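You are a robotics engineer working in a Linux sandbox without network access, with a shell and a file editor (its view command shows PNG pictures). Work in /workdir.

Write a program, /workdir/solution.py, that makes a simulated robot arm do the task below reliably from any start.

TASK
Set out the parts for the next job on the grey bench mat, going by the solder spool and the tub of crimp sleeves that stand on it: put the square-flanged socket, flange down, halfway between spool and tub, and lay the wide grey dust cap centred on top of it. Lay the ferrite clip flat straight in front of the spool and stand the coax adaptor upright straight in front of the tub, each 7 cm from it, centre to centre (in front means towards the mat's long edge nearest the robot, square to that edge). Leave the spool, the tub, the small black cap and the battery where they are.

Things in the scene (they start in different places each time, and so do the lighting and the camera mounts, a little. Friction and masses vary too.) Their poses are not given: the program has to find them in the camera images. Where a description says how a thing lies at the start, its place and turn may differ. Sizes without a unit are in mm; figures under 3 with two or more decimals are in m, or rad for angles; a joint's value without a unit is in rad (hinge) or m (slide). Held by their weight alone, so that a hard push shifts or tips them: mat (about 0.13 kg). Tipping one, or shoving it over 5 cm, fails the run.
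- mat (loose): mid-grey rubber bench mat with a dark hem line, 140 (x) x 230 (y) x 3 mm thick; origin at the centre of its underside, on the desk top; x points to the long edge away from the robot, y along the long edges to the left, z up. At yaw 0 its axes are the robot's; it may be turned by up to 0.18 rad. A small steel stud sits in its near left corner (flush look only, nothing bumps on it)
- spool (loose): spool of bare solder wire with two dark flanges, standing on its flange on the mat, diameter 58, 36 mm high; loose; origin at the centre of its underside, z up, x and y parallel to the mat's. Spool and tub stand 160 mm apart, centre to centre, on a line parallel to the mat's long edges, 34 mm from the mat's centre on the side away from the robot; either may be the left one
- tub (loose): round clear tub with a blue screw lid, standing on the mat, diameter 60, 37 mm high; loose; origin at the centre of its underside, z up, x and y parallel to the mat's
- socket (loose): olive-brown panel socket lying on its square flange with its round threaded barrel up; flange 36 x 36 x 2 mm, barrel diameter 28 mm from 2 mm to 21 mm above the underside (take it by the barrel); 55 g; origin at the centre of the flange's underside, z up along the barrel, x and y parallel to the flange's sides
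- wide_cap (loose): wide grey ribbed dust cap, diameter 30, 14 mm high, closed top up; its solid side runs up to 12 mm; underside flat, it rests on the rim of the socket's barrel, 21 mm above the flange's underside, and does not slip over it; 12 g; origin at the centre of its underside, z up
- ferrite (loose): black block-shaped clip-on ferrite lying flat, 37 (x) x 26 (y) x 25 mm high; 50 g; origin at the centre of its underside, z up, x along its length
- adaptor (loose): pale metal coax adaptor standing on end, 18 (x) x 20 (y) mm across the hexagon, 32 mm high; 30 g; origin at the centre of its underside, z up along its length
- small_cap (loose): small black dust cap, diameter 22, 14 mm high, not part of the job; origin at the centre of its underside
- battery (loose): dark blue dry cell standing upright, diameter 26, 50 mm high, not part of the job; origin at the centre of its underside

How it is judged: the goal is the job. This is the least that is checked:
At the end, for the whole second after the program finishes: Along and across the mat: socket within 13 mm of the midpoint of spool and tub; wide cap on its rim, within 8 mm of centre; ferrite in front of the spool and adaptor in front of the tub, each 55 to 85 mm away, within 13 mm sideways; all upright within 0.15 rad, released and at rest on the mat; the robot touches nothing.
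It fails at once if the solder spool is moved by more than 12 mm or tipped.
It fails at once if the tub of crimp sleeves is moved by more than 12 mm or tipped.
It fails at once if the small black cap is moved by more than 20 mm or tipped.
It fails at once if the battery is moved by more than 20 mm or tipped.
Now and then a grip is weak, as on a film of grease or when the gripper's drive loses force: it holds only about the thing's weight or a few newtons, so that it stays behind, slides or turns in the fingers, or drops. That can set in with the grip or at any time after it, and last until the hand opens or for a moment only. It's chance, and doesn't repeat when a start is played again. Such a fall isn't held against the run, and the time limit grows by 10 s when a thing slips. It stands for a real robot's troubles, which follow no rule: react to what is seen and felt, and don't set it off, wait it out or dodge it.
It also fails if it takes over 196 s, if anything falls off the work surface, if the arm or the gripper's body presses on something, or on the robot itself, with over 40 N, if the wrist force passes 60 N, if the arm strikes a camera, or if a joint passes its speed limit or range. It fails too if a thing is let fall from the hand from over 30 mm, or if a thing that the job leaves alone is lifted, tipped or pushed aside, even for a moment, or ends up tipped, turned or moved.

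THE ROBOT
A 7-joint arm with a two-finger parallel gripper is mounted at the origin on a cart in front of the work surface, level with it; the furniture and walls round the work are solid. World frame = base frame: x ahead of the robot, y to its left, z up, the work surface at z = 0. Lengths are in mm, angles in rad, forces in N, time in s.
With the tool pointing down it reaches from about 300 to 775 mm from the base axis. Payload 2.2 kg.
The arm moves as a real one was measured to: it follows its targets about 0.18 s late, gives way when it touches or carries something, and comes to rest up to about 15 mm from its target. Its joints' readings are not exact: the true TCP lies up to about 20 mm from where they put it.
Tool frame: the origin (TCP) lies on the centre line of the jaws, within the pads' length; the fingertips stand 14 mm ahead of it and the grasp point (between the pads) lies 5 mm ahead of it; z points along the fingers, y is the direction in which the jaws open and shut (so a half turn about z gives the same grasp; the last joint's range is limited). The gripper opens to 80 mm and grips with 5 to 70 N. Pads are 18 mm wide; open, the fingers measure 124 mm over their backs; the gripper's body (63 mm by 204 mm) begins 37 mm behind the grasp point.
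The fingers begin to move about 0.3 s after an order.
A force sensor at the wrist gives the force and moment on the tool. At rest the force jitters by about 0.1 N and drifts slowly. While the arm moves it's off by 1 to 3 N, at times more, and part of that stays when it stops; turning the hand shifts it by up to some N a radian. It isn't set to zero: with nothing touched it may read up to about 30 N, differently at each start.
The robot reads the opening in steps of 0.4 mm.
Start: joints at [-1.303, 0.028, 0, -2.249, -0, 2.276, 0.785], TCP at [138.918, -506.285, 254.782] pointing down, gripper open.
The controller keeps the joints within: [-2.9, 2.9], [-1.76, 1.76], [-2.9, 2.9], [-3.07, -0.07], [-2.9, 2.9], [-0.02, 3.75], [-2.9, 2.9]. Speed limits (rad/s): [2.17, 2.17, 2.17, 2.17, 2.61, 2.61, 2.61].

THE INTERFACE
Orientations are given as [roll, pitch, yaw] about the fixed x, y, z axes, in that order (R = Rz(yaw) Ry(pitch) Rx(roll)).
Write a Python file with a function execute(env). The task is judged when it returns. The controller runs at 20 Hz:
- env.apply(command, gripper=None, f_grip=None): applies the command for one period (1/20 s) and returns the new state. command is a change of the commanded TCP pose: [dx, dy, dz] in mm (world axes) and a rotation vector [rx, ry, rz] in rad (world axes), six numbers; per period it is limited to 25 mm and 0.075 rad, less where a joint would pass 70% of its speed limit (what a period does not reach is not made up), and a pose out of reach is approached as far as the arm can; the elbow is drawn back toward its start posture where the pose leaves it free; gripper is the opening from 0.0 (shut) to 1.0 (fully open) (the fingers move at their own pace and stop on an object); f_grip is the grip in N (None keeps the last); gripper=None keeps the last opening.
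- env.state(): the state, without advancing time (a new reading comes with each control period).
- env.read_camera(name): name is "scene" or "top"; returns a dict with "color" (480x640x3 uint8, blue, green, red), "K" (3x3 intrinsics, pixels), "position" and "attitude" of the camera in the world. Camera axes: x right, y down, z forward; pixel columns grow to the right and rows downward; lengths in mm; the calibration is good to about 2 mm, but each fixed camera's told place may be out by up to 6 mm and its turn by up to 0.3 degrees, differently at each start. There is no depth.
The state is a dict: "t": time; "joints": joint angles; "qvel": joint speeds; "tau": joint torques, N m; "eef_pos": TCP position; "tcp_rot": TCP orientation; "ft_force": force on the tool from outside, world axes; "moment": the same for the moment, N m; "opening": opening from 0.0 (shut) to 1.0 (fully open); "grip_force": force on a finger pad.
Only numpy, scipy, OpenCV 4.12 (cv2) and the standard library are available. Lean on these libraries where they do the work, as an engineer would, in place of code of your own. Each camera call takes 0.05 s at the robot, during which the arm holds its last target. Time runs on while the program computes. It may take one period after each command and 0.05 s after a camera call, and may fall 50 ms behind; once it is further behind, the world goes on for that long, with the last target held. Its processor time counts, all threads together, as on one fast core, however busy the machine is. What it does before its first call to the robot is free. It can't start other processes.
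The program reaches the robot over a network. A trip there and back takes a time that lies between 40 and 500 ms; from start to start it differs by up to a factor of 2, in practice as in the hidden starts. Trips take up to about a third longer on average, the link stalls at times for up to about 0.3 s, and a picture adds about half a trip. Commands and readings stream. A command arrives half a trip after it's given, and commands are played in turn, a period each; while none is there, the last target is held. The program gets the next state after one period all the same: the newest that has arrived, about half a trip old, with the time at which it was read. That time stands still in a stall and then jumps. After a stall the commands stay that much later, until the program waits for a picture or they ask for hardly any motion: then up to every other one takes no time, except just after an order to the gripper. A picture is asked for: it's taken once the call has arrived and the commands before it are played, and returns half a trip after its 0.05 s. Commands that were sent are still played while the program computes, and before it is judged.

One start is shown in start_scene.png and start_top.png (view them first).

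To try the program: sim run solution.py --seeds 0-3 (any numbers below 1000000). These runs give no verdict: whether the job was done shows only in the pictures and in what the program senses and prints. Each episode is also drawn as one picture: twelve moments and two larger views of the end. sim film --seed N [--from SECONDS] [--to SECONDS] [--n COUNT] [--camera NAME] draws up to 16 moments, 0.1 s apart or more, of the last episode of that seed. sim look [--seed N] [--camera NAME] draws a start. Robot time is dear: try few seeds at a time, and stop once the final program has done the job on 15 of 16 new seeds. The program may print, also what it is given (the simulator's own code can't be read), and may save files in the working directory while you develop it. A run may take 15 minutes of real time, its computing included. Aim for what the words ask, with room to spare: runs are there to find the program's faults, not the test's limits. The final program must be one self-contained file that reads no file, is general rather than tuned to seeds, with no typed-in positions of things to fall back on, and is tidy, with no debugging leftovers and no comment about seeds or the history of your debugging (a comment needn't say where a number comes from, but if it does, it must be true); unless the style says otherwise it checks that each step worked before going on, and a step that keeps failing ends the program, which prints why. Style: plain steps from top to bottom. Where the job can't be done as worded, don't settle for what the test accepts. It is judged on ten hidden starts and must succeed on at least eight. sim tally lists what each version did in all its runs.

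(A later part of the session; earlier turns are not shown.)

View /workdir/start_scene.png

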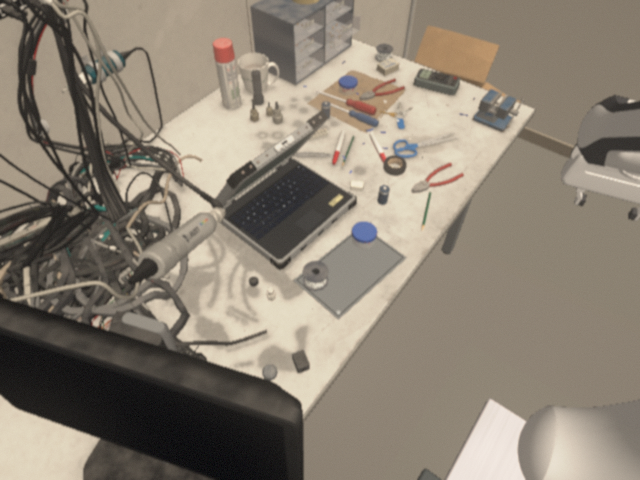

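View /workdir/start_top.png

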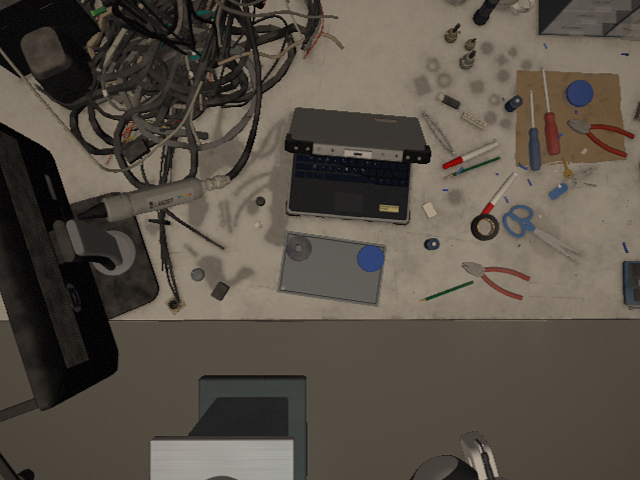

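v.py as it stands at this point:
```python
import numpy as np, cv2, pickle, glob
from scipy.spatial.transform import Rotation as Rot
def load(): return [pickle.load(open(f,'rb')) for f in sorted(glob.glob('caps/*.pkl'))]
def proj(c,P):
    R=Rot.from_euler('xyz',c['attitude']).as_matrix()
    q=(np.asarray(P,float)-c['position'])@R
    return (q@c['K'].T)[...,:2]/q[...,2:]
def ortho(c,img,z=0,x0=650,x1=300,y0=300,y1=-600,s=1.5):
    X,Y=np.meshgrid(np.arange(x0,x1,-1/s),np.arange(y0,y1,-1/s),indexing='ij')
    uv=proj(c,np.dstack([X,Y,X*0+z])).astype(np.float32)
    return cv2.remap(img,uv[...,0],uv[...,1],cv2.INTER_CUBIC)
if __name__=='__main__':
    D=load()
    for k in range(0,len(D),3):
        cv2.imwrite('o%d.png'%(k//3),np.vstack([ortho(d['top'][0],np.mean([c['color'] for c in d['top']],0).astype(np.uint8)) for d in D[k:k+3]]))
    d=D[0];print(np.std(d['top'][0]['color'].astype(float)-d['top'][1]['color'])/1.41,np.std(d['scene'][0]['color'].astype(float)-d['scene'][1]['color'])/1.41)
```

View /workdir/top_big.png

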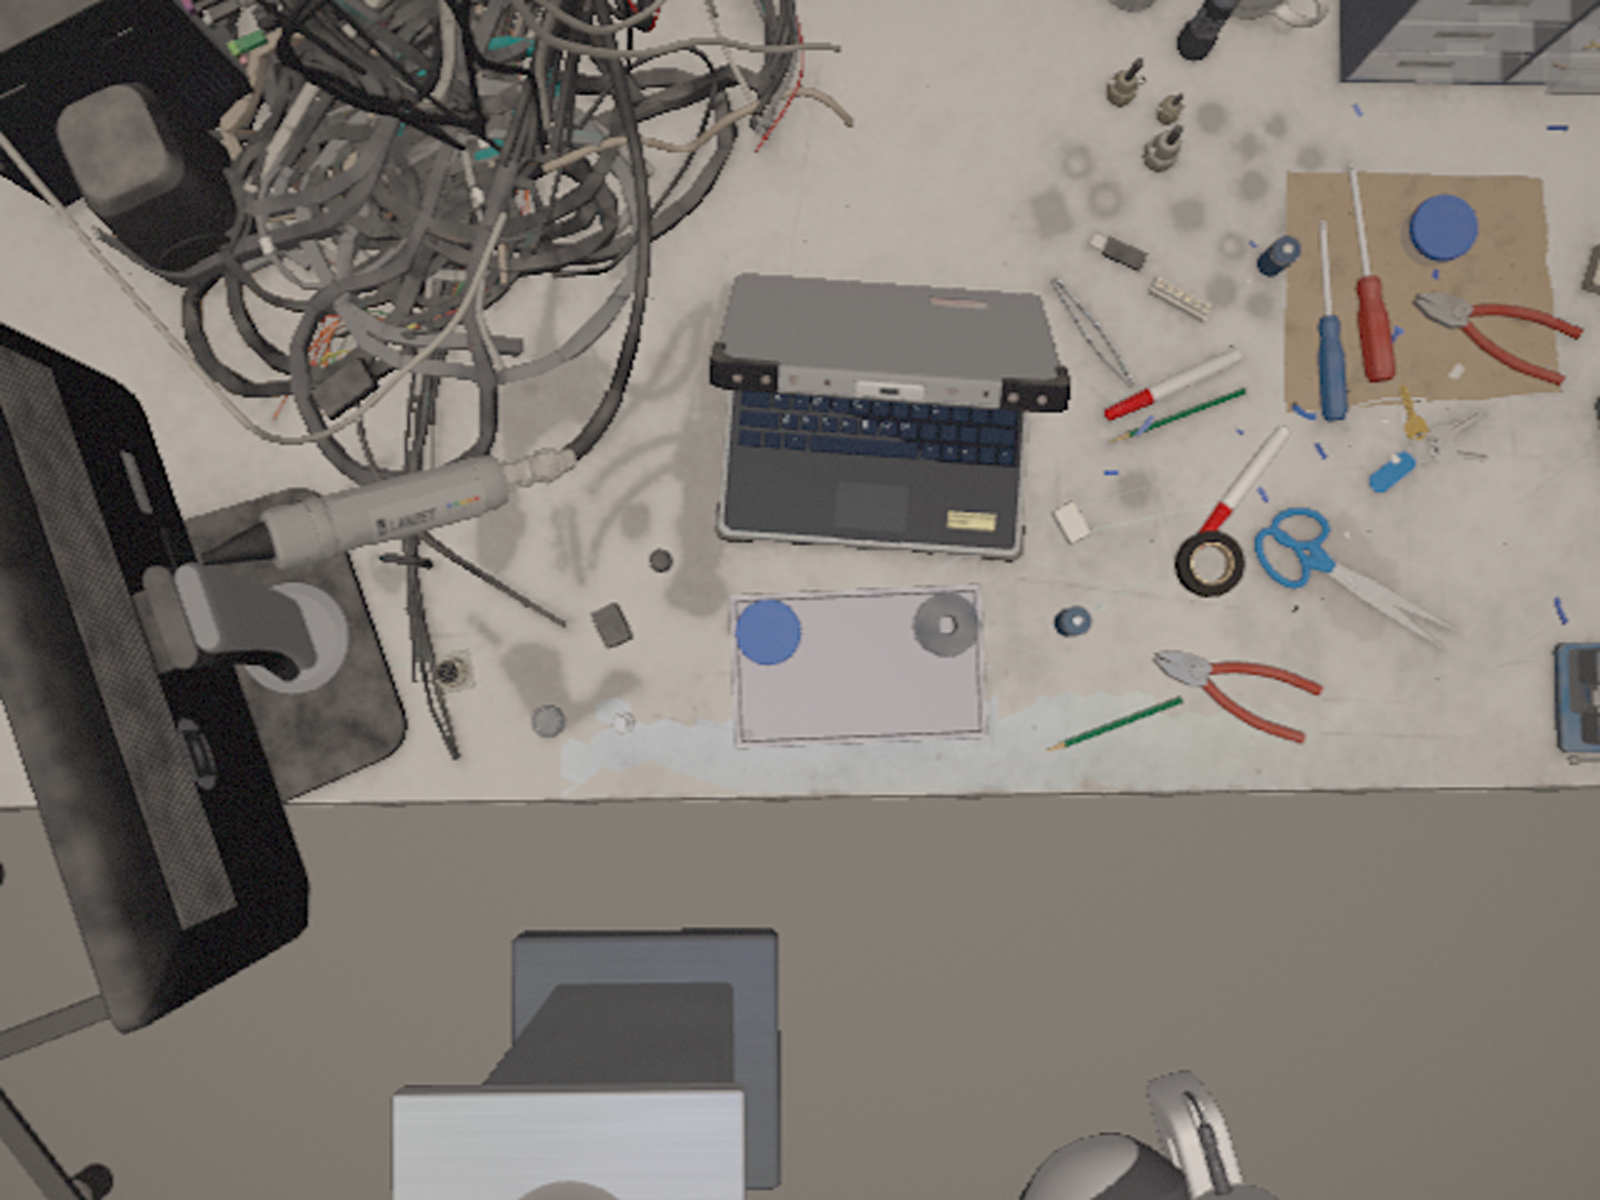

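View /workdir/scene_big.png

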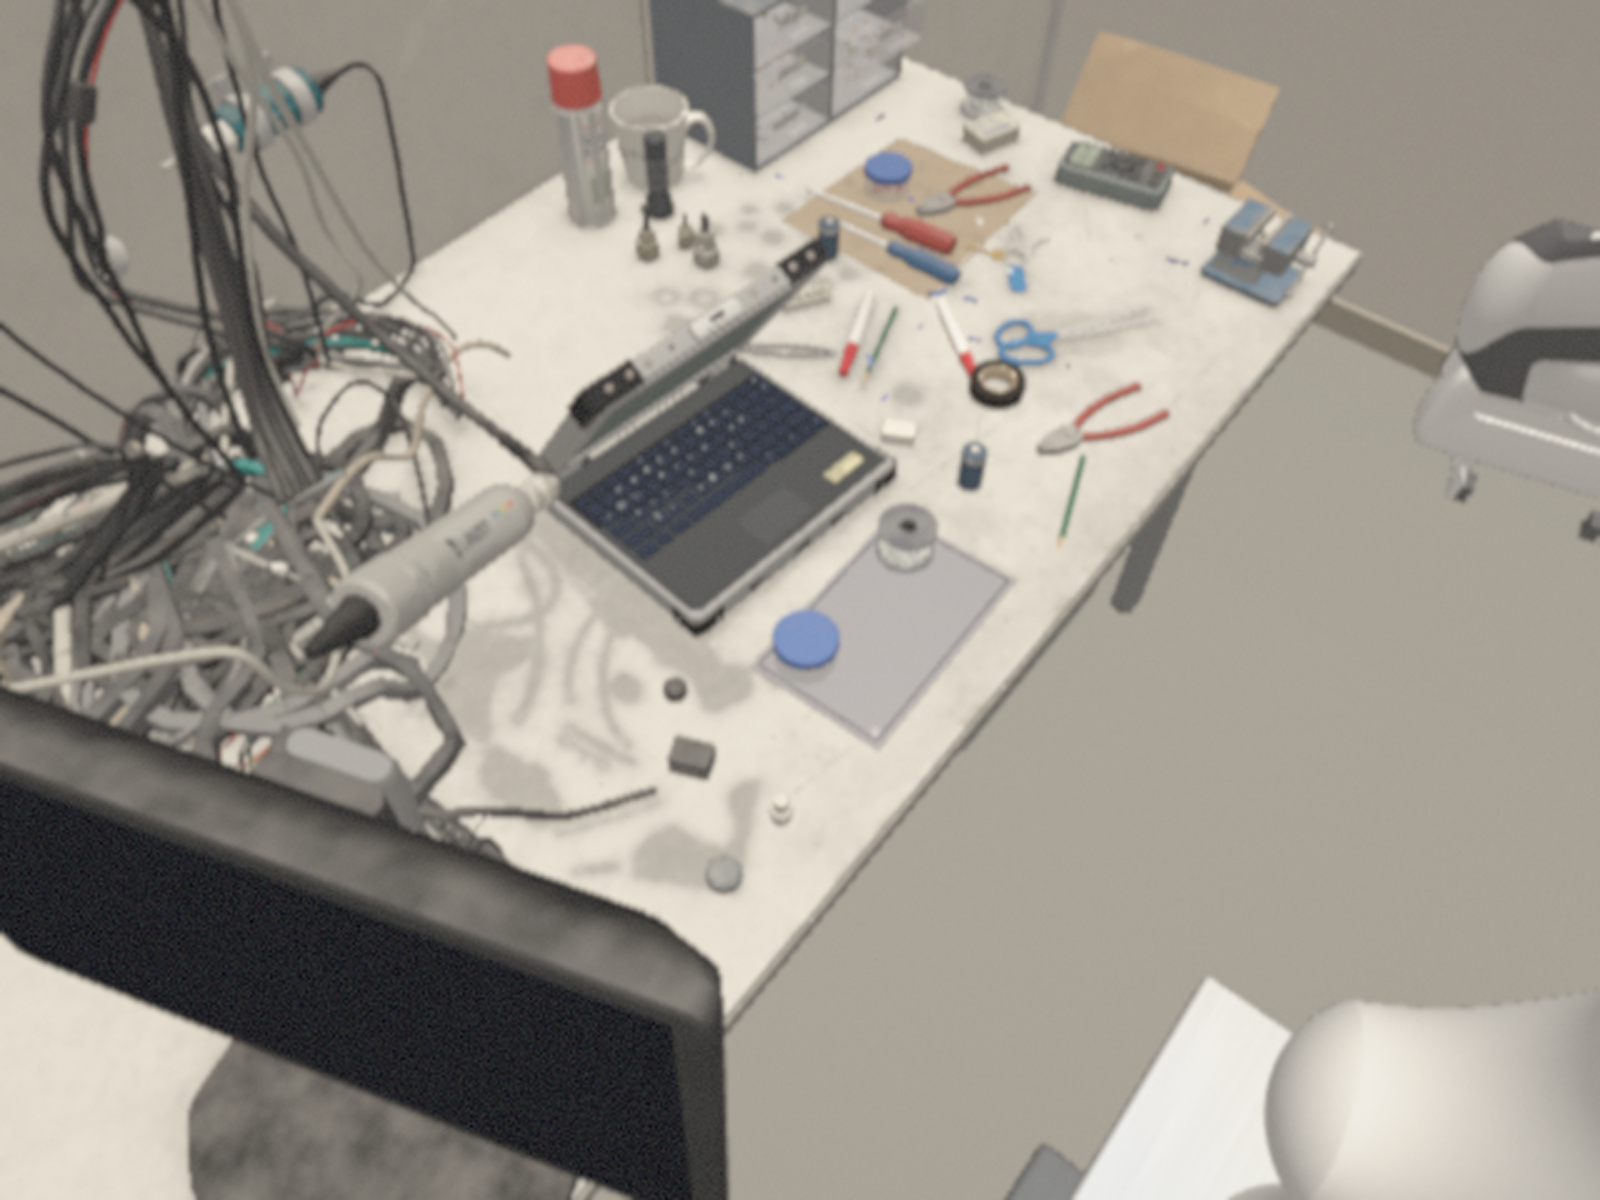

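```bash
cd /workdir; cat >> v.py <<'E'
def ray(c,uv):
    R=Rot.from_euler('xyz',c['attitude']).as_matrix()
    d=R@np.linalg.solve(c['K'],[uv[0],uv[1],1.]); return np.array(c['position']),d/np.linalg.norm(d)
def tri(rays):
    A=0;b=0
    for o,d in rays:
        M=np.eye(3)-np.outer(d,d);A=A+M;b=b+M@o
    p=np.linalg.solve(A,b); return p,max(np.linalg.norm(np.cross(p-o,d)) for o,d in rays)
def onz(c,uv,z):
    o,d=ray(c,uv);return o+d*(z-o[2])/d[2]
E
python3 -c "
from v import *
d=load()[3];t=d['top'][0];s=d['scene'][0]
f=lambda p:(np.array(p)+.5)/2.5-.5
for n,a,b in [('iron tip',(205,555),(305,650)),('iron end',(570,458),(553,483)),('lid L',(715,375),(578,412)),('lid R',(1065,395),(830,245)),('mon top',(125,1030),(700,1020)),('mon top2',(185,928),(660,920)),('cable end',(565,625),(655,790)),('lap corner',(722,537),(697,615)),('stand',(195,610),(335,755))]:
    p,e=tri([ray(t,f(a)),ray(s,f(b))]);print(n,p.round(),round(e,1))
for z in (0,50,100,150,200,300,400): print(z,onz(t,f((308,900)),z).round(),onz(t,f((140,400)),z).round(),onz(t,f((405,725)),0).round())
"
```

```text
iron tip [616. 175. 383.] 3.0
iron end [692. -52. 265.] 0.8
lid L [ 769. -153.  209.] 7.4
lid R [ 739. -429.  227.] 2.4
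mon top [319. 201. 439.] 2.6
mon top2 [372. 175. 405.] 1.5
cable end [575.  -6.  12.] 3.1
lap corner [ 653. -150.   35.] 4.6
stand [581. 198. 343.] 3.1
0 [325. 230.   0.] [786. 385.   0.] [483. 141.   0.]
50 [333. 213.  50.] [777. 363.  50.] [483. 141.   0.]
100 [341. 197. 100.] [768. 341. 100.] [483. 141.   0.]
150 [349. 181. 150.] [760. 319. 150.] [483. 141.   0.]
200 [357. 164. 200.] [751. 297. 200.] [483. 141.   0.]
300 [373. 131. 300.] [733. 253. 300.] [483. 141.   0.]
400 [389.  98. 400.] [716. 208. 400.] [483. 141.   0.]
```

```bash
cd /workdir; cat > ex1.py <<'E'
import numpy as np, cv2, pickle, os, time
from scipy.spatial.transform import Rotation as Rot
def down(yaw,tilt=0): return Rot.from_euler('y',-tilt)*Rot.from_euler('xyz',[np.pi,0,yaw])
def execute(env):
    log=[];shots=[]
    s=env.state(); T={'p':np.array(s['eef_pos']),'R':Rot.from_euler('xyz',s['tcp_rot'])}
    def step(d=np.zeros(6),**k):
        s=env.apply(d,**k); T['p']=T['p']+d[:3]; T['R']=Rot.from_rotvec(d[3:])*T['R']
        log.append(dict(s,cp=T['p'],cr=T['R'].as_rotvec())); return s
    def move(p,R,v=200,w=0.8):
        dp=np.array(p)-T['p']; dr=(R*T['R'].inv()).as_rotvec()
        n=int(max(np.linalg.norm(dp)/v,np.linalg.norm(dr)/w,.3)*20*1.5)+1
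        u=np.linspace(0,1,n+1); u=np.diff(u*u*(3-2*u))
        for a in u: step(np.r_[dp,dr]*a)
    def wait(t,**k):
        for _ in range(int(t*20)): s=step(**k)
        return s
    def shot(tag):
        shots.append(dict(tag=tag,top=env.read_camera('top'),scene=env.read_camera('scene'),s=step()))
    shot('start')
    for p,R in [((450,-280,120),down(0)),((480,-280,60),down(-0.6)),((480,-280,60),down(0.8)),((480,-280,80),down(0,0.8)),((480,-30,80),down(0,0.8)),((480,-30,70),down(0)),((480,-30,70),down(-0.9))]:
        move(p,R); s=wait(1.2)
        print(p,(s['eef_pos']-T['p']).round(1),(Rot.from_euler('xyz',s['tcp_rot'])*T['R'].inv()).as_rotvec().round(3),s['joints'].round(2),s['ft_force'].round(1))
        shot('a'); o=0. if s['opening']>.5 else 1.
        wait(1.5,gripper=o,f_grip=20); shot('b')
    pickle.dump((log,shots),open("ex1_%d.pkl"%time.time_ns(),"wb"))
E
sim run ex1.py --seeds 3; cat > v4.py <<'E'
from v import *
import sys
log,shots=pickle.load(open(sorted(glob.glob('ex1_*.pkl'))[-1],'rb'))
for n in ('top','scene'):
    ims=[]
    for s in shots[1:]:
        u,v=proj(s[n],s['s']['eef_pos']); 
        im=cv2.resize(cv2.getRectSubPix(s[n]['color'],(130,130),(u,v)),None,fx=3,fy=3,interpolation=cv2.INTER_CUBIC)
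        cv2.circle(im,(195,195),2,(0,0,255),-1);ims.append(im)
    ims+= [ims[0]*0]*2
    cv2.imwrite(n+'_e.png',np.vstack([np.hstack(ims[i:i+4]) for i in range(0,16,4)]))
E
python3 v4.py
```

View /workdir/top_e.png

View /workdir/scene_e.png

```text
seed 3: ran (46.57 s)
  peaks (forces smoothed over 0.04 s; joint_speed as a share of its limit): {'wrist_N': 0.63, 'joint_speed': 0.51}
  printed:
    (450, -280, 120) [-5.1  5.3  2.1] [-0.005  0.01  -0.019] [-0.73  0.28  0.17 -2.32 -0.11  2.59  0.33] [1.  0.2 0.1]
    (480, -280, 60) [-5.8  3.9  2.5] [0.002 0.008 0.02 ] [-0.5   0.48 -0.02 -2.21  0.02  2.67  0.83] [1.6 0.  0.2]
    (480, -280, 60) [-5.   4.9  2.7] [-0.007  0.008 -0.015] [-0.67  0.48  0.14 -2.21 -0.16  2.67 -0.41] [1.3 0.1 0.3]
    (480, -280, 80) [ 3.9  0.6 -4.1] [ 0.011 -0.01   0.012] [-1.62  0.95  0.96 -2.46  0.06  3.57 -0.37] [1.6 0.4 0.3]
    (480, -30, 80) [ 30.2 -37.5  32.2] [0.047 0.073 0.061] [-0.89  0.53  0.68 -2.65 -0.01  3.74  0.36] [2.  0.3 0.2]
    (480, -30, 70) [ 20.8 -37.7  39.8] [0.059 0.057 0.011] [-0.33  0.29  0.18 -2.33 -0.01  2.56  0.63] [1.9 0.2 0.5]
    (480, -30, 70) [ 28.  -39.9  39.9] [0.09  0.007 0.02 ] [-0.16  0.29  0.01 -2.34  0.17  2.6   1.37] [2.1 0.1 0.1]
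seed 3 drawn, picture: /workdir/pics/film_11_3.png
1 run
```

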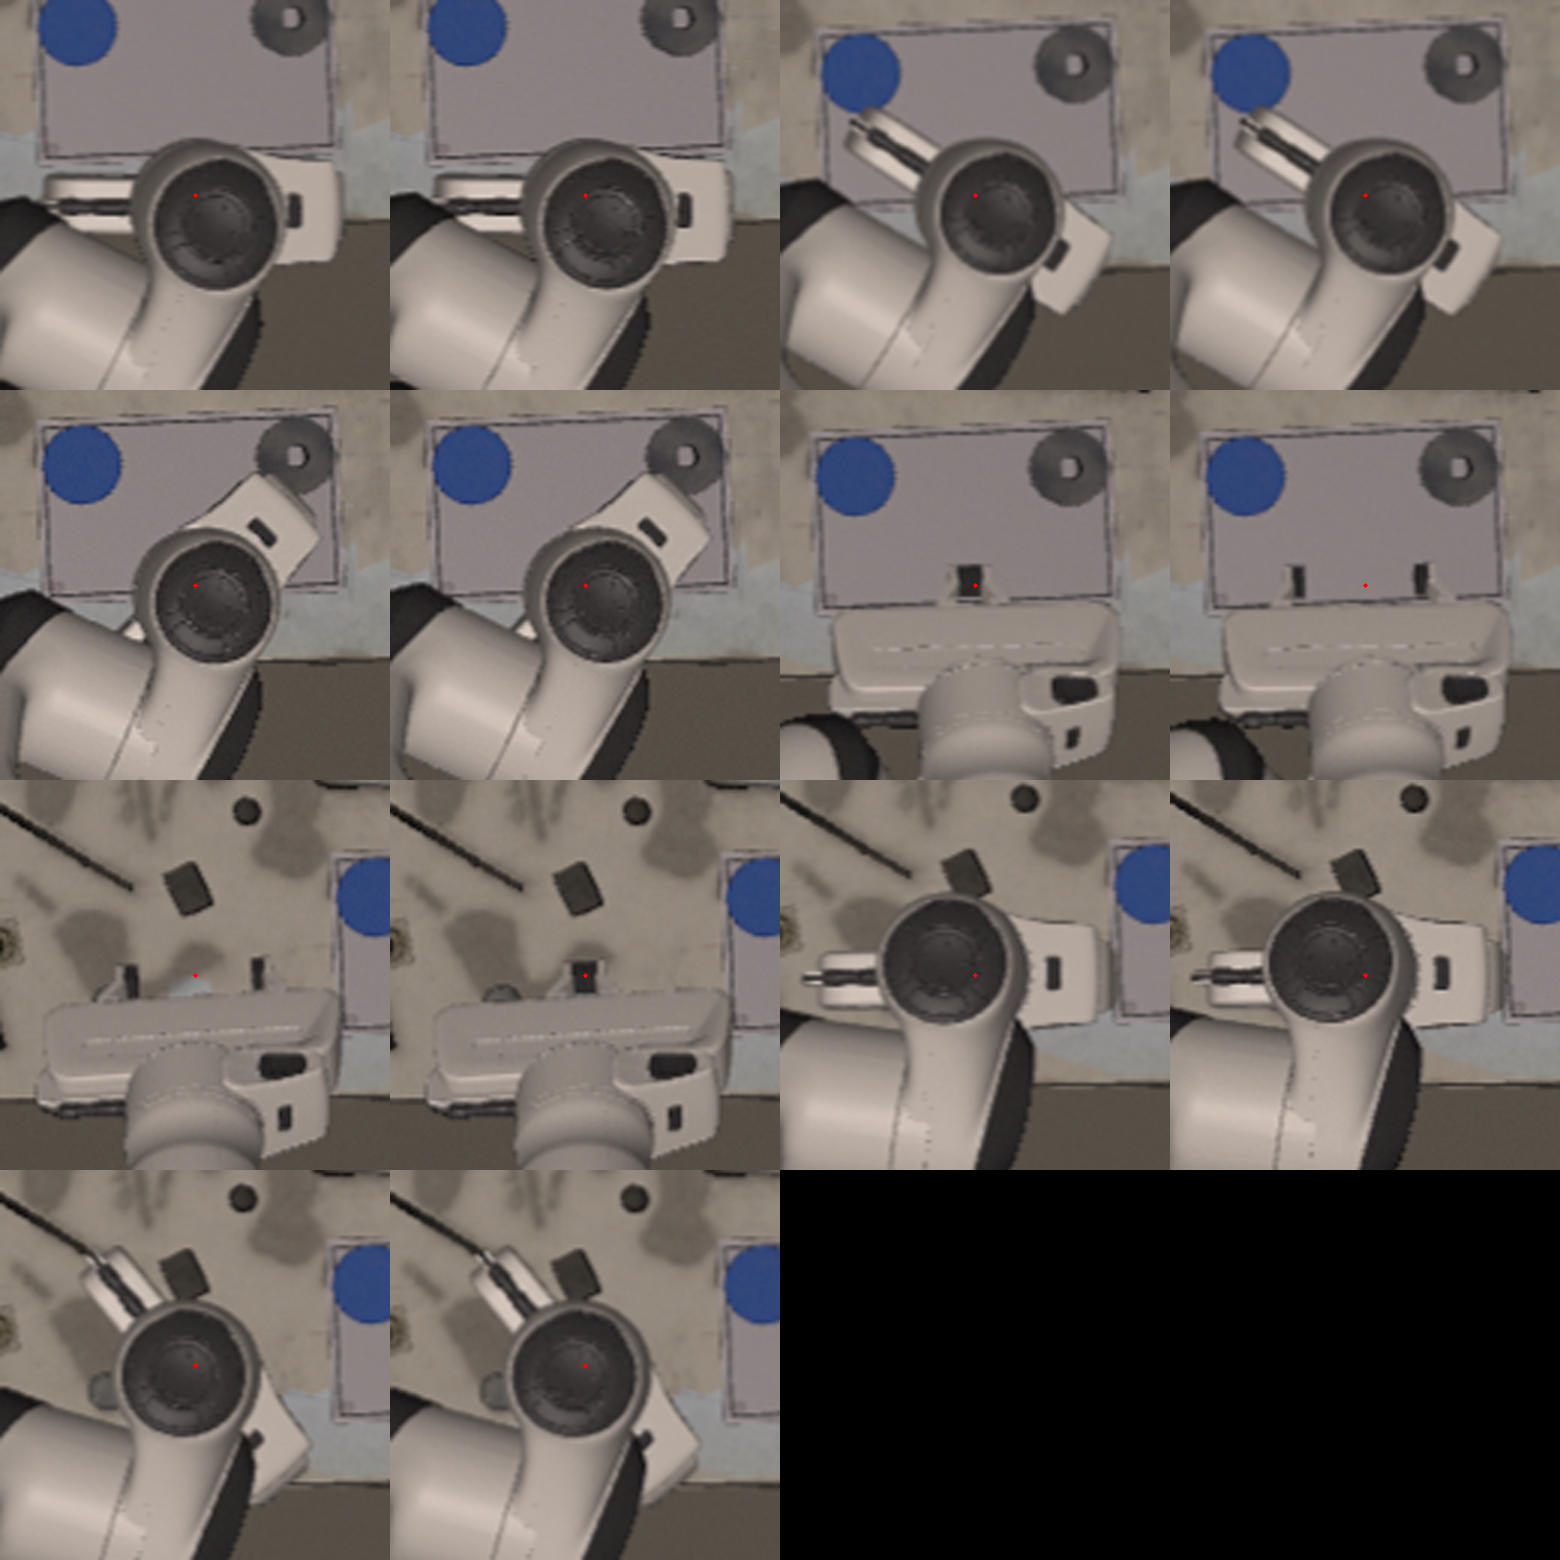

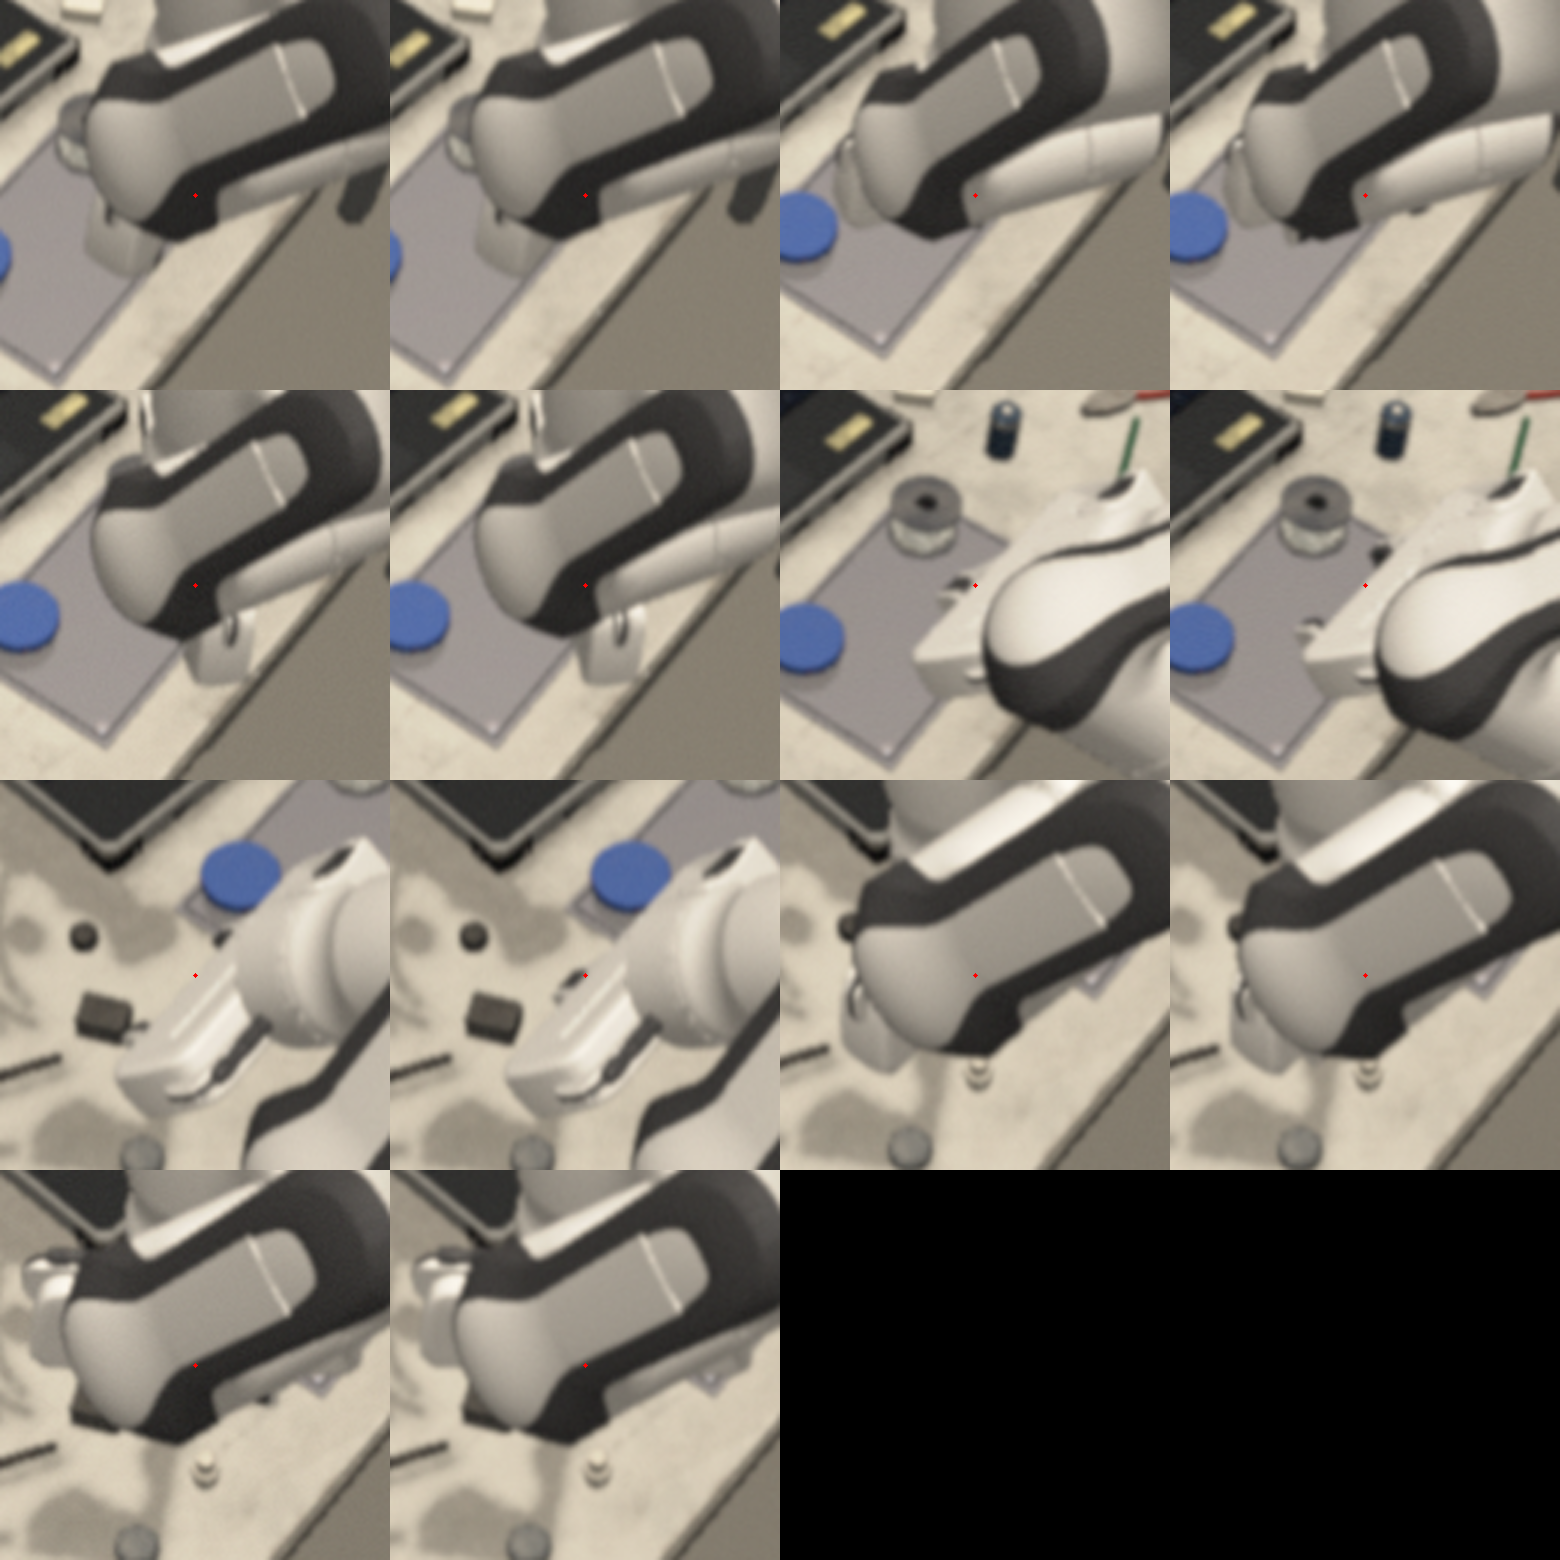

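```bash
cd /workdir; cat > v5.py <<'E'
from v import *
log,shots=pickle.load(open(sorted(glob.glob('ex1_*.pkl'))[-1],'rb'))
s=shots[-1];print(s['s']['eef_pos'],s['s']['joints'])
g=lambda im:cv2.resize((255*(im/255)**0.6).astype(np.uint8),None,fx=2.5,fy=2.5,interpolation=cv2.INTER_CUBIC)
cv2.imwrite('a.png',np.hstack([g(s['top']['color'][100:,:400]),g(s['scene']['color'][100:,200:600])]))
import matplotlib
E
python3 v5.py; python3 -c "
import pickle,glob,numpy as np
log,shots=pickle.load(open(sorted(glob.glob('ex1_*.pkl'))[-1],'rb'))
np.set_printoptions(suppress=True,linewidth=200)
for l in log[:230:2]: print(round(l['t'],2),l['cp'].round(1),(l['eef_pos']-l['cp']).round(1),l['ft_force'].round(1),round(l['opening'],2),round(l['grip_force'],1))
"
```

View /workdir/a.png

```text
[508.2212142  -68.54670966 109.91804455] [-0.16700566  0.29177003  0.02156363 -2.33808046  0.16558736  2.60338984
  1.37940926]
0.69 [ 139.  -506.6  255.6] [-0.  -0.   0.1] [2.1 0.  0.7] 1.0 0.0
0.79 [ 140.  -505.9  255.2] [-0.9 -0.7  0.4] [2.1 0.1 0.6] 1.0 0.0
0.89 [ 142.7 -503.9  254. ] [-3.7 -2.7  1.6] [2.1 0.1 0.5] 1.0 0.0
0.99 [ 147.2 -500.6  252.1] [-8.2 -6.   3.6] [ 2.2 -0.1  0.5] 1.0 0.0
1.09 [ 153.2 -496.2  249.4] [-14.2 -10.3   6.2] [ 2.1 -0.   0.5] 1.0 0.0
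1.19 [ 160.7 -490.8  246.2] [-20.7 -15.5   9.5] [ 1.7 -0.5  0. ] 1.0 0.0
1.29 [ 169.5 -484.4  242.3] [-26.4 -20.9  13.1] [ 1.8 -0.2  0.2] 1.0 0.0
1.39 [ 179.4 -477.1  238. ] [-31.4 -25.5  16.2] [ 1.5 -0.4  1.3] 1.0 0.0
1.49 [ 190.5 -469.1  233.2] [-35.5 -29.1  18.3] [ 2.2 -0.1 -0.5] 1.0 0.0
1.59 [ 202.4 -460.4  228. ] [-39.1 -32.6  19.9] [ 1.3 -1.4  1.5] 1.0 0.0
1.69 [ 215.2 -451.   222.4] [-42.4 -35.8  21.2] [3.3 0.5 1.5] 1.0 0.0
1.79 [ 228.7 -441.2  216.5] [-45.4 -38.6  22.2] [ 2.6 -1.3  0.6] 1.0 0.0
1.89 [ 242.7 -431.   210.4] [-47.9 -40.8  23.2] [ 2.5 -0.9 -1.6] 1.0 0.0
1.99 [ 257.2 -420.5  204.1] [-50.1 -42.4  24.2] [1.9 0.5 0.2] 1.0 0.0
2.09 [ 272.  -409.7  197.6] [-51.8 -43.4  25.4] [ 1.4 -0.5  0.6] 1.0 0.0
2.19 [ 287.  -398.8  191.1] [-53.3 -43.7  26.8] [ 1.6  0.3 -1.1] 1.0 0.0
2.29 [ 302.  -387.8  184.5] [-54.5 -43.5  28.5] [ 3.2 -0.1  0.7] 1.0 0.0
2.39 [ 317.  -376.9  178. ] [-55.2 -42.8  29.8] [ 0.2 -0.1  2.5] 1.0 0.0
2.49 [ 331.8 -366.1  171.5] [-55.3 -42.   30.5] [ 1.  -1.  -0.4] 1.0 0.0
2.59 [ 346.3 -355.6  165.2] [-55.  -41.   30.5] [ 2.7 -0.4 -1.8] 1.0 0.0
2.69 [ 360.3 -345.3  159.1] [-54.2 -40.   30.1] [ 2.9 -0.1 -1.2] 1.0 0.0
2.79 [ 373.8 -335.5  153.2] [-53.1 -38.6  29.4] [ 2.2 -1.   0.6] 1.0 0.0
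2.89 [ 386.6 -326.2  147.7] [-51.8 -36.6  28.3] [ 1.1  0.3 -0.6] 1.0 0.0
2.99 [ 398.6 -317.5  142.4] [-50.5 -33.8  26.8] [ 1.5 -0.1 -0.1] 1.0 0.0
3.09 [ 409.6 -309.4  137.6] [-49.3 -30.2  25. ] [-0.8 -0.7 -0.5] 1.0 0.0
3.19 [ 419.6 -302.2  133.3] [-48.  -26.   22.9] [ 0.7 -0.2 -0.8] 1.0 0.0
3.29 [ 428.3 -295.8  129.4] [-45.8 -22.   21.1] [ 1.5 -0.2 -0.6] 1.0 0.0
3.39 [ 435.8 -290.3  126.2] [-42.3 -18.4  19.6] [ 1.  -1.1 -0.1] 1.0 0.0
3.49 [ 441.8 -286.   123.6] [-37.8 -14.9  17.8] [ 1.5 -0.3  0.7] 1.0 0.0
3.59 [ 446.3 -282.7  121.6] [-32.7 -11.2  15.5] [1.5 0.4 0.8] 1.0 0.0
3.69 [ 449.1 -280.7  120.4] [-26.8  -7.1  12.9] [2.2 0.4 0.5] 1.0 0.0
3.79 [ 450. -280.  120.] [-20.2  -2.4   9.9] [2.2 1.  0.1] 1.0 0.0
3.89 [ 450. -280.  120.] [-13.9   2.3   7.1] [1.7 0.4 0.1] 1.0 0.0
3.99 [ 450. -280.  120.] [-8.9  5.8  5. ] [ 2.3 -0.2  0.4] 1.0 0.0
4.09 [ 450. -280.  120.] [-5.7  7.9  3.6] [1.5 0.2 0.7] 1.0 0.0
4.19 [ 450. -280.  120.] [-4.5  8.3  2.9] [ 2.   0.3 -0. ] 1.0 0.0
4.29 [ 450. -280.  120.] [-4.4  7.5  2.7] [1.9 0.  0.4] 1.0 0.0
4.39 [ 450. -280.  120.] [-4.6  6.7  2.7] [ 1.1 -0.3  0.4] 1.0 0.0
4.49 [ 450. -280.  120.] [-4.8  6.2  2.6] [1.2 0.  0.6] 1.0 0.0
4.59 [ 450. -280.  120.] [-4.9  5.9  2.5] [ 1.5 -0.2  0.6] 1.0 0.0
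4.69 [ 450. -280.  120.] [-4.9  5.8  2.4] [1.4 0.2 0.4] 1.0 0.0
4.79 [ 450. -280.  120.] [-5.   5.7  2.3] [1.3 0.2 0.2] 1.0 0.0
4.89 [ 450. -280.  120.] [-5.   5.5  2.2] [1.3 0.6 0.3] 1.0 0.0
4.99 [ 450. -280.  120.] [-5.1  5.3  2.1] [1.  0.2 0.1] 1.0 0.0
5.86 [ 450. -280.  120.] [-5.3  4.6  1.8] [1.9 0.2 0.1] 1.0 0.0
5.96 [ 450. -280.  120.] [-5.3  4.6  1.8] [1.9 0.2 0.1] 1.0 0.0
6.06 [ 450. -280.  120.] [-5.2  4.6  1.8] [1.9 0.2 0.1] 1.0 0.0
6.16 [ 450. -280.  120.] [-5.3  4.5  1.7] [1.9 0.2 0.1] 1.0 0.0
6.26 [ 450. -280.  120.] [-5.3  4.5  1.7] [2.  0.3 0.2] 1.0 0.0
6.36 [ 450. -280.  120.] [-5.3  4.5  1.6] [2.  0.3 0.1] 0.99 0.0
6.46 [ 450. -280.  120.] [-5.2  4.5  1.6] [2.  0.2 0.3] 0.88 0.0
6.56 [ 450. -280.  120.] [-5.2  4.6  1.6] [1.9 0.3 0.4] 0.77 0.0
6.66 [ 450. -280.  120.] [-5.2  4.6  1.5] [1.8 0.5 0.5] 0.64 0.0
6.76 [ 450. -280.  120.] [-5.2  4.6  1.5] [1.9 0.5 0.5] 0.52 0.0
6.86 [ 450. -280.  120.] [-5.1  4.5  1.4] [1.8 0.4 0.4] 0.39 0.0
6.96 [ 450. -280.  120.] [-5.1  4.6  1.4] [1.7 0.4 0.6] 0.27 0.0
7.06 [ 450. -280.  120.] [-5.1  4.5  1.4] [1.8 0.2 0.6] 0.14 0.0
7.16 [ 450. -280.  120.] [-5.1  4.5  1.3] [1.7 0.2 0.5] 0.03 0.0
7.26 [ 450. -280.  120.] [-5.1  4.5  1.3] [1.8 0.1 0.3] 0.0 0.0
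8.12 [ 450. -280.  120.] [-5.   4.5  1.2] [1.8 0.  0.4] 0.0 0.0
8.22 [ 450.6 -280.   118.7] [-5.6  4.5  2.5] [1.7 0.1 0.3] 0.0 0.0
8.32 [ 452.4 -280.   115.2] [-7.4  4.5  6. ] [1.6 0.1 0.2] 0.0 0.0
8.43 [ 455.1 -280.   109.9] [-10.1   4.5  11.3] [ 1.7 -0.   0.4] 0.0 0.0
8.53 [ 458.4 -280.   103.3] [-13.4   4.4  17.9] [1.7 0.2 0.1] 0.0 0.0
8.62 [ 462.1 -280.    95.8] [-16.9   4.2  24.9] [1.7 0.4 0.5] 0.0 0.0
8.72 [ 466. -280.   88.] [-20.1   3.8  30.6] [ 1.9  0.2 -0. ] 0.0 0.0
8.82 [ 469.8 -280.    80.4] [-22.3   3.6  34.1] [0.7 0.2 0.1] 0.0 0.0
8.93 [ 473.4 -280.    73.3] [-23.2   3.9  35.2] [ 2.3 -0.6  0.4] 0.0 0.0
9.03 [ 476.4 -280.    67.3] [-22.9   4.3  33.9] [2.9 0.6 0.2] 0.0 0.0
9.12 [ 478.6 -280.    62.8] [-21.4   4.8  30.3] [ 2.2 -0.6 -0.1] 0.0 0.0
9.22 [ 479.8 -280.    60.3] [-18.8   5.1  24.8] [1.7 0.5 0. ] 0.0 0.0
9.32 [ 480. -280.   60.] [-15.3   5.3  17.6] [ 1.  -1.3  0.1] 0.0 0.0
9.43 [ 480. -280.   60.] [-12.1   5.3  11.2] [1.  0.  0.4] 0.0 0.0
9.53 [ 480. -280.   60.] [-9.5  5.2  6.2] [ 1.7 -0.2  0.7] 0.0 0.0
9.62 [ 480. -280.   60.] [-7.7  5.1  3.1] [ 1.8 -0.   0.3] 0.0 0.0
9.72 [ 480. -280.   60.] [-6.8  4.7  2. ] [ 2.  -0.1  0.1] 0.0 0.0
9.82 [ 480. -280.   60.] [-6.3  4.3  2.1] [1.8 0.  0.3] 0.0 0.0
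9.93 [ 480. -280.   60.] [-6.   4.   2.4] [ 2.  -0.   0.4] 0.0 0.0
10.03 [ 480. -280.   60.] [-5.9  3.9  2.5] [1.8 0.3 0.4] 0.0 0.0
10.12 [ 480. -280.   60.] [-5.8  3.9  2.5] [1.8 0.3 0.3] 0.0 0.0
10.22 [ 480. -280.   60.] [-5.8  3.9  2.5] [1.9 0.2 0.5] 0.0 0.0
10.32 [ 480. -280.   60.] [-5.8  3.9  2.5] [1.7 0.1 0.3] 0.0 0.0
10.43 [ 480. -280.   60.] [-5.8  3.9  2.5] [1.6 0.1 0.2] 0.0 0.0
11.28 [ 480. -280.   60.] [-5.8  3.9  2.5] [1.7 0.1 0.2] 0.0 0.0
11.38 [ 480. -280.   60.] [-5.8  3.9  2.5] [1.7 0.2 0.2] 0.0 0.0
11.48 [ 480. -280.   60.] [-5.8  3.9  2.5] [1.6 0.1 0.2] 0.0 0.0
11.58 [ 480. -280.   60.] [-5.8  3.9  2.5] [1.6 0.2 0.3] 0.0 0.0
11.68 [ 480. -280.   60.] [-5.9  3.9  2.5] [1.7 0.2 0.1] 0.0 0.0
11.78 [ 480. -280.   60.] [-5.9  3.9  2.5] [1.5 0.1 0.2] 0.0 0.0
11.88 [ 480. -280.   60.] [-5.8  3.9  2.5] [1.7 0.2 0.2] 0.06 0.0
11.98 [ 480. -280.   60.] [-5.8  3.9  2.5] [1.8 0.3 0.2] 0.18 0.0
12.08 [ 480. -280.   60.] [-5.8  4.   2.5] [1.7 0.2 0.2] 0.3 0.0
12.18 [ 480. -280.   60.] [-5.8  3.9  2.5] [1.6 0.1 0.2] 0.43 0.0
12.28 [ 480. -280.   60.] [-5.8  3.9  2.5] [1.7 0.2 0.2] 0.55 0.0
12.38 [ 480. -280.   60.] [-5.8  3.9  2.5] [1.7 0.2 0.2] 0.68 0.0
12.48 [ 480. -280.   60.] [-5.9  3.9  2.5] [1.7 0.2 0.1] 0.8 0.0
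12.58 [ 480. -280.   60.] [-5.8  3.9  2.5] [1.7 0.2 0. ] 0.93 0.0
12.68 [ 480. -280.   60.] [-5.9  3.9  2.5] [1.7 0.2 0.1] 0.99 0.0
12.78 [ 480. -280.   60.] [-5.9  3.9  2.5] [1.7 0.1 0.1] 1.0 0.0
13.64 [ 480. -280.   60.] [-5.8  3.9  2.5] [1.8 0.3 0.1] 1.0 0.0
13.74 [ 480. -280.   60.] [-5.8  3.9  2.5] [1.7 0.2 0. ] 1.0 0.0
13.84 [ 480. -280.   60.] [-5.8  3.9  2.6] [1.7 0.3 0. ] 1.0 0.0
13.94 [ 480. -280.   60.] [-5.9  3.9  2.5] [1.6 0.2 0. ] 1.0 0.0
14.04 [ 480. -280.   60.] [-5.8  4.   2.5] [1.4 0.3 0. ] 1.0 0.0
14.14 [ 480. -280.   60.] [-5.5  4.5  2.5] [1.  0.2 0.2] 1.0 0.0
14.24 [ 480. -280.   60.] [-4.8  5.7  2.5] [ 1.5 -0.1 -0.5] 1.0 0.0
14.34 [ 480. -280.   60.] [-4.1  6.9  2.5] [ 2.2  0.  -0.2] 1.0 0.0
14.44 [ 480. -280.   60.] [-3.8  7.6  2.5] [ 1.7  0.3 -0.2] 1.0 0.0
14.54 [ 480. -280.   60.] [-3.8  7.6  2.5] [1.5 0.2 0.2] 1.0 0.0
14.64 [ 480. -280.   60.] [-3.9  7.3  2.5] [ 1.3 -0.3 -0.1] 1.0 0.0
14.74 [ 480. -280.   60.] [-4.   7.1  2.5] [1.  1.  0.5] 1.0 0.0
14.84 [ 480. -280.   60.] [-4.   6.9  2.6] [ 1.2 -0.8  0.3] 1.0 0.0
14.94 [ 480. -280.   60.] [-4.   6.9  2.7] [1.2 0.  0.2] 1.0 0.0
15.04 [ 480. -280.   60.] [-3.9  6.9  2.9] [ 0.9 -0.6 -0.2] 1.0 0.0
15.14 [ 480. -280.   60.] [-3.8  6.9  3. ] [1.9 0.7 1. ] 1.0 0.0
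Traceback (most recent call last):
  File "/workdir/v5.py", line 6, in <module>
    import matplotlib
ModuleNotFoundError: No module named 'matplotlib'
```

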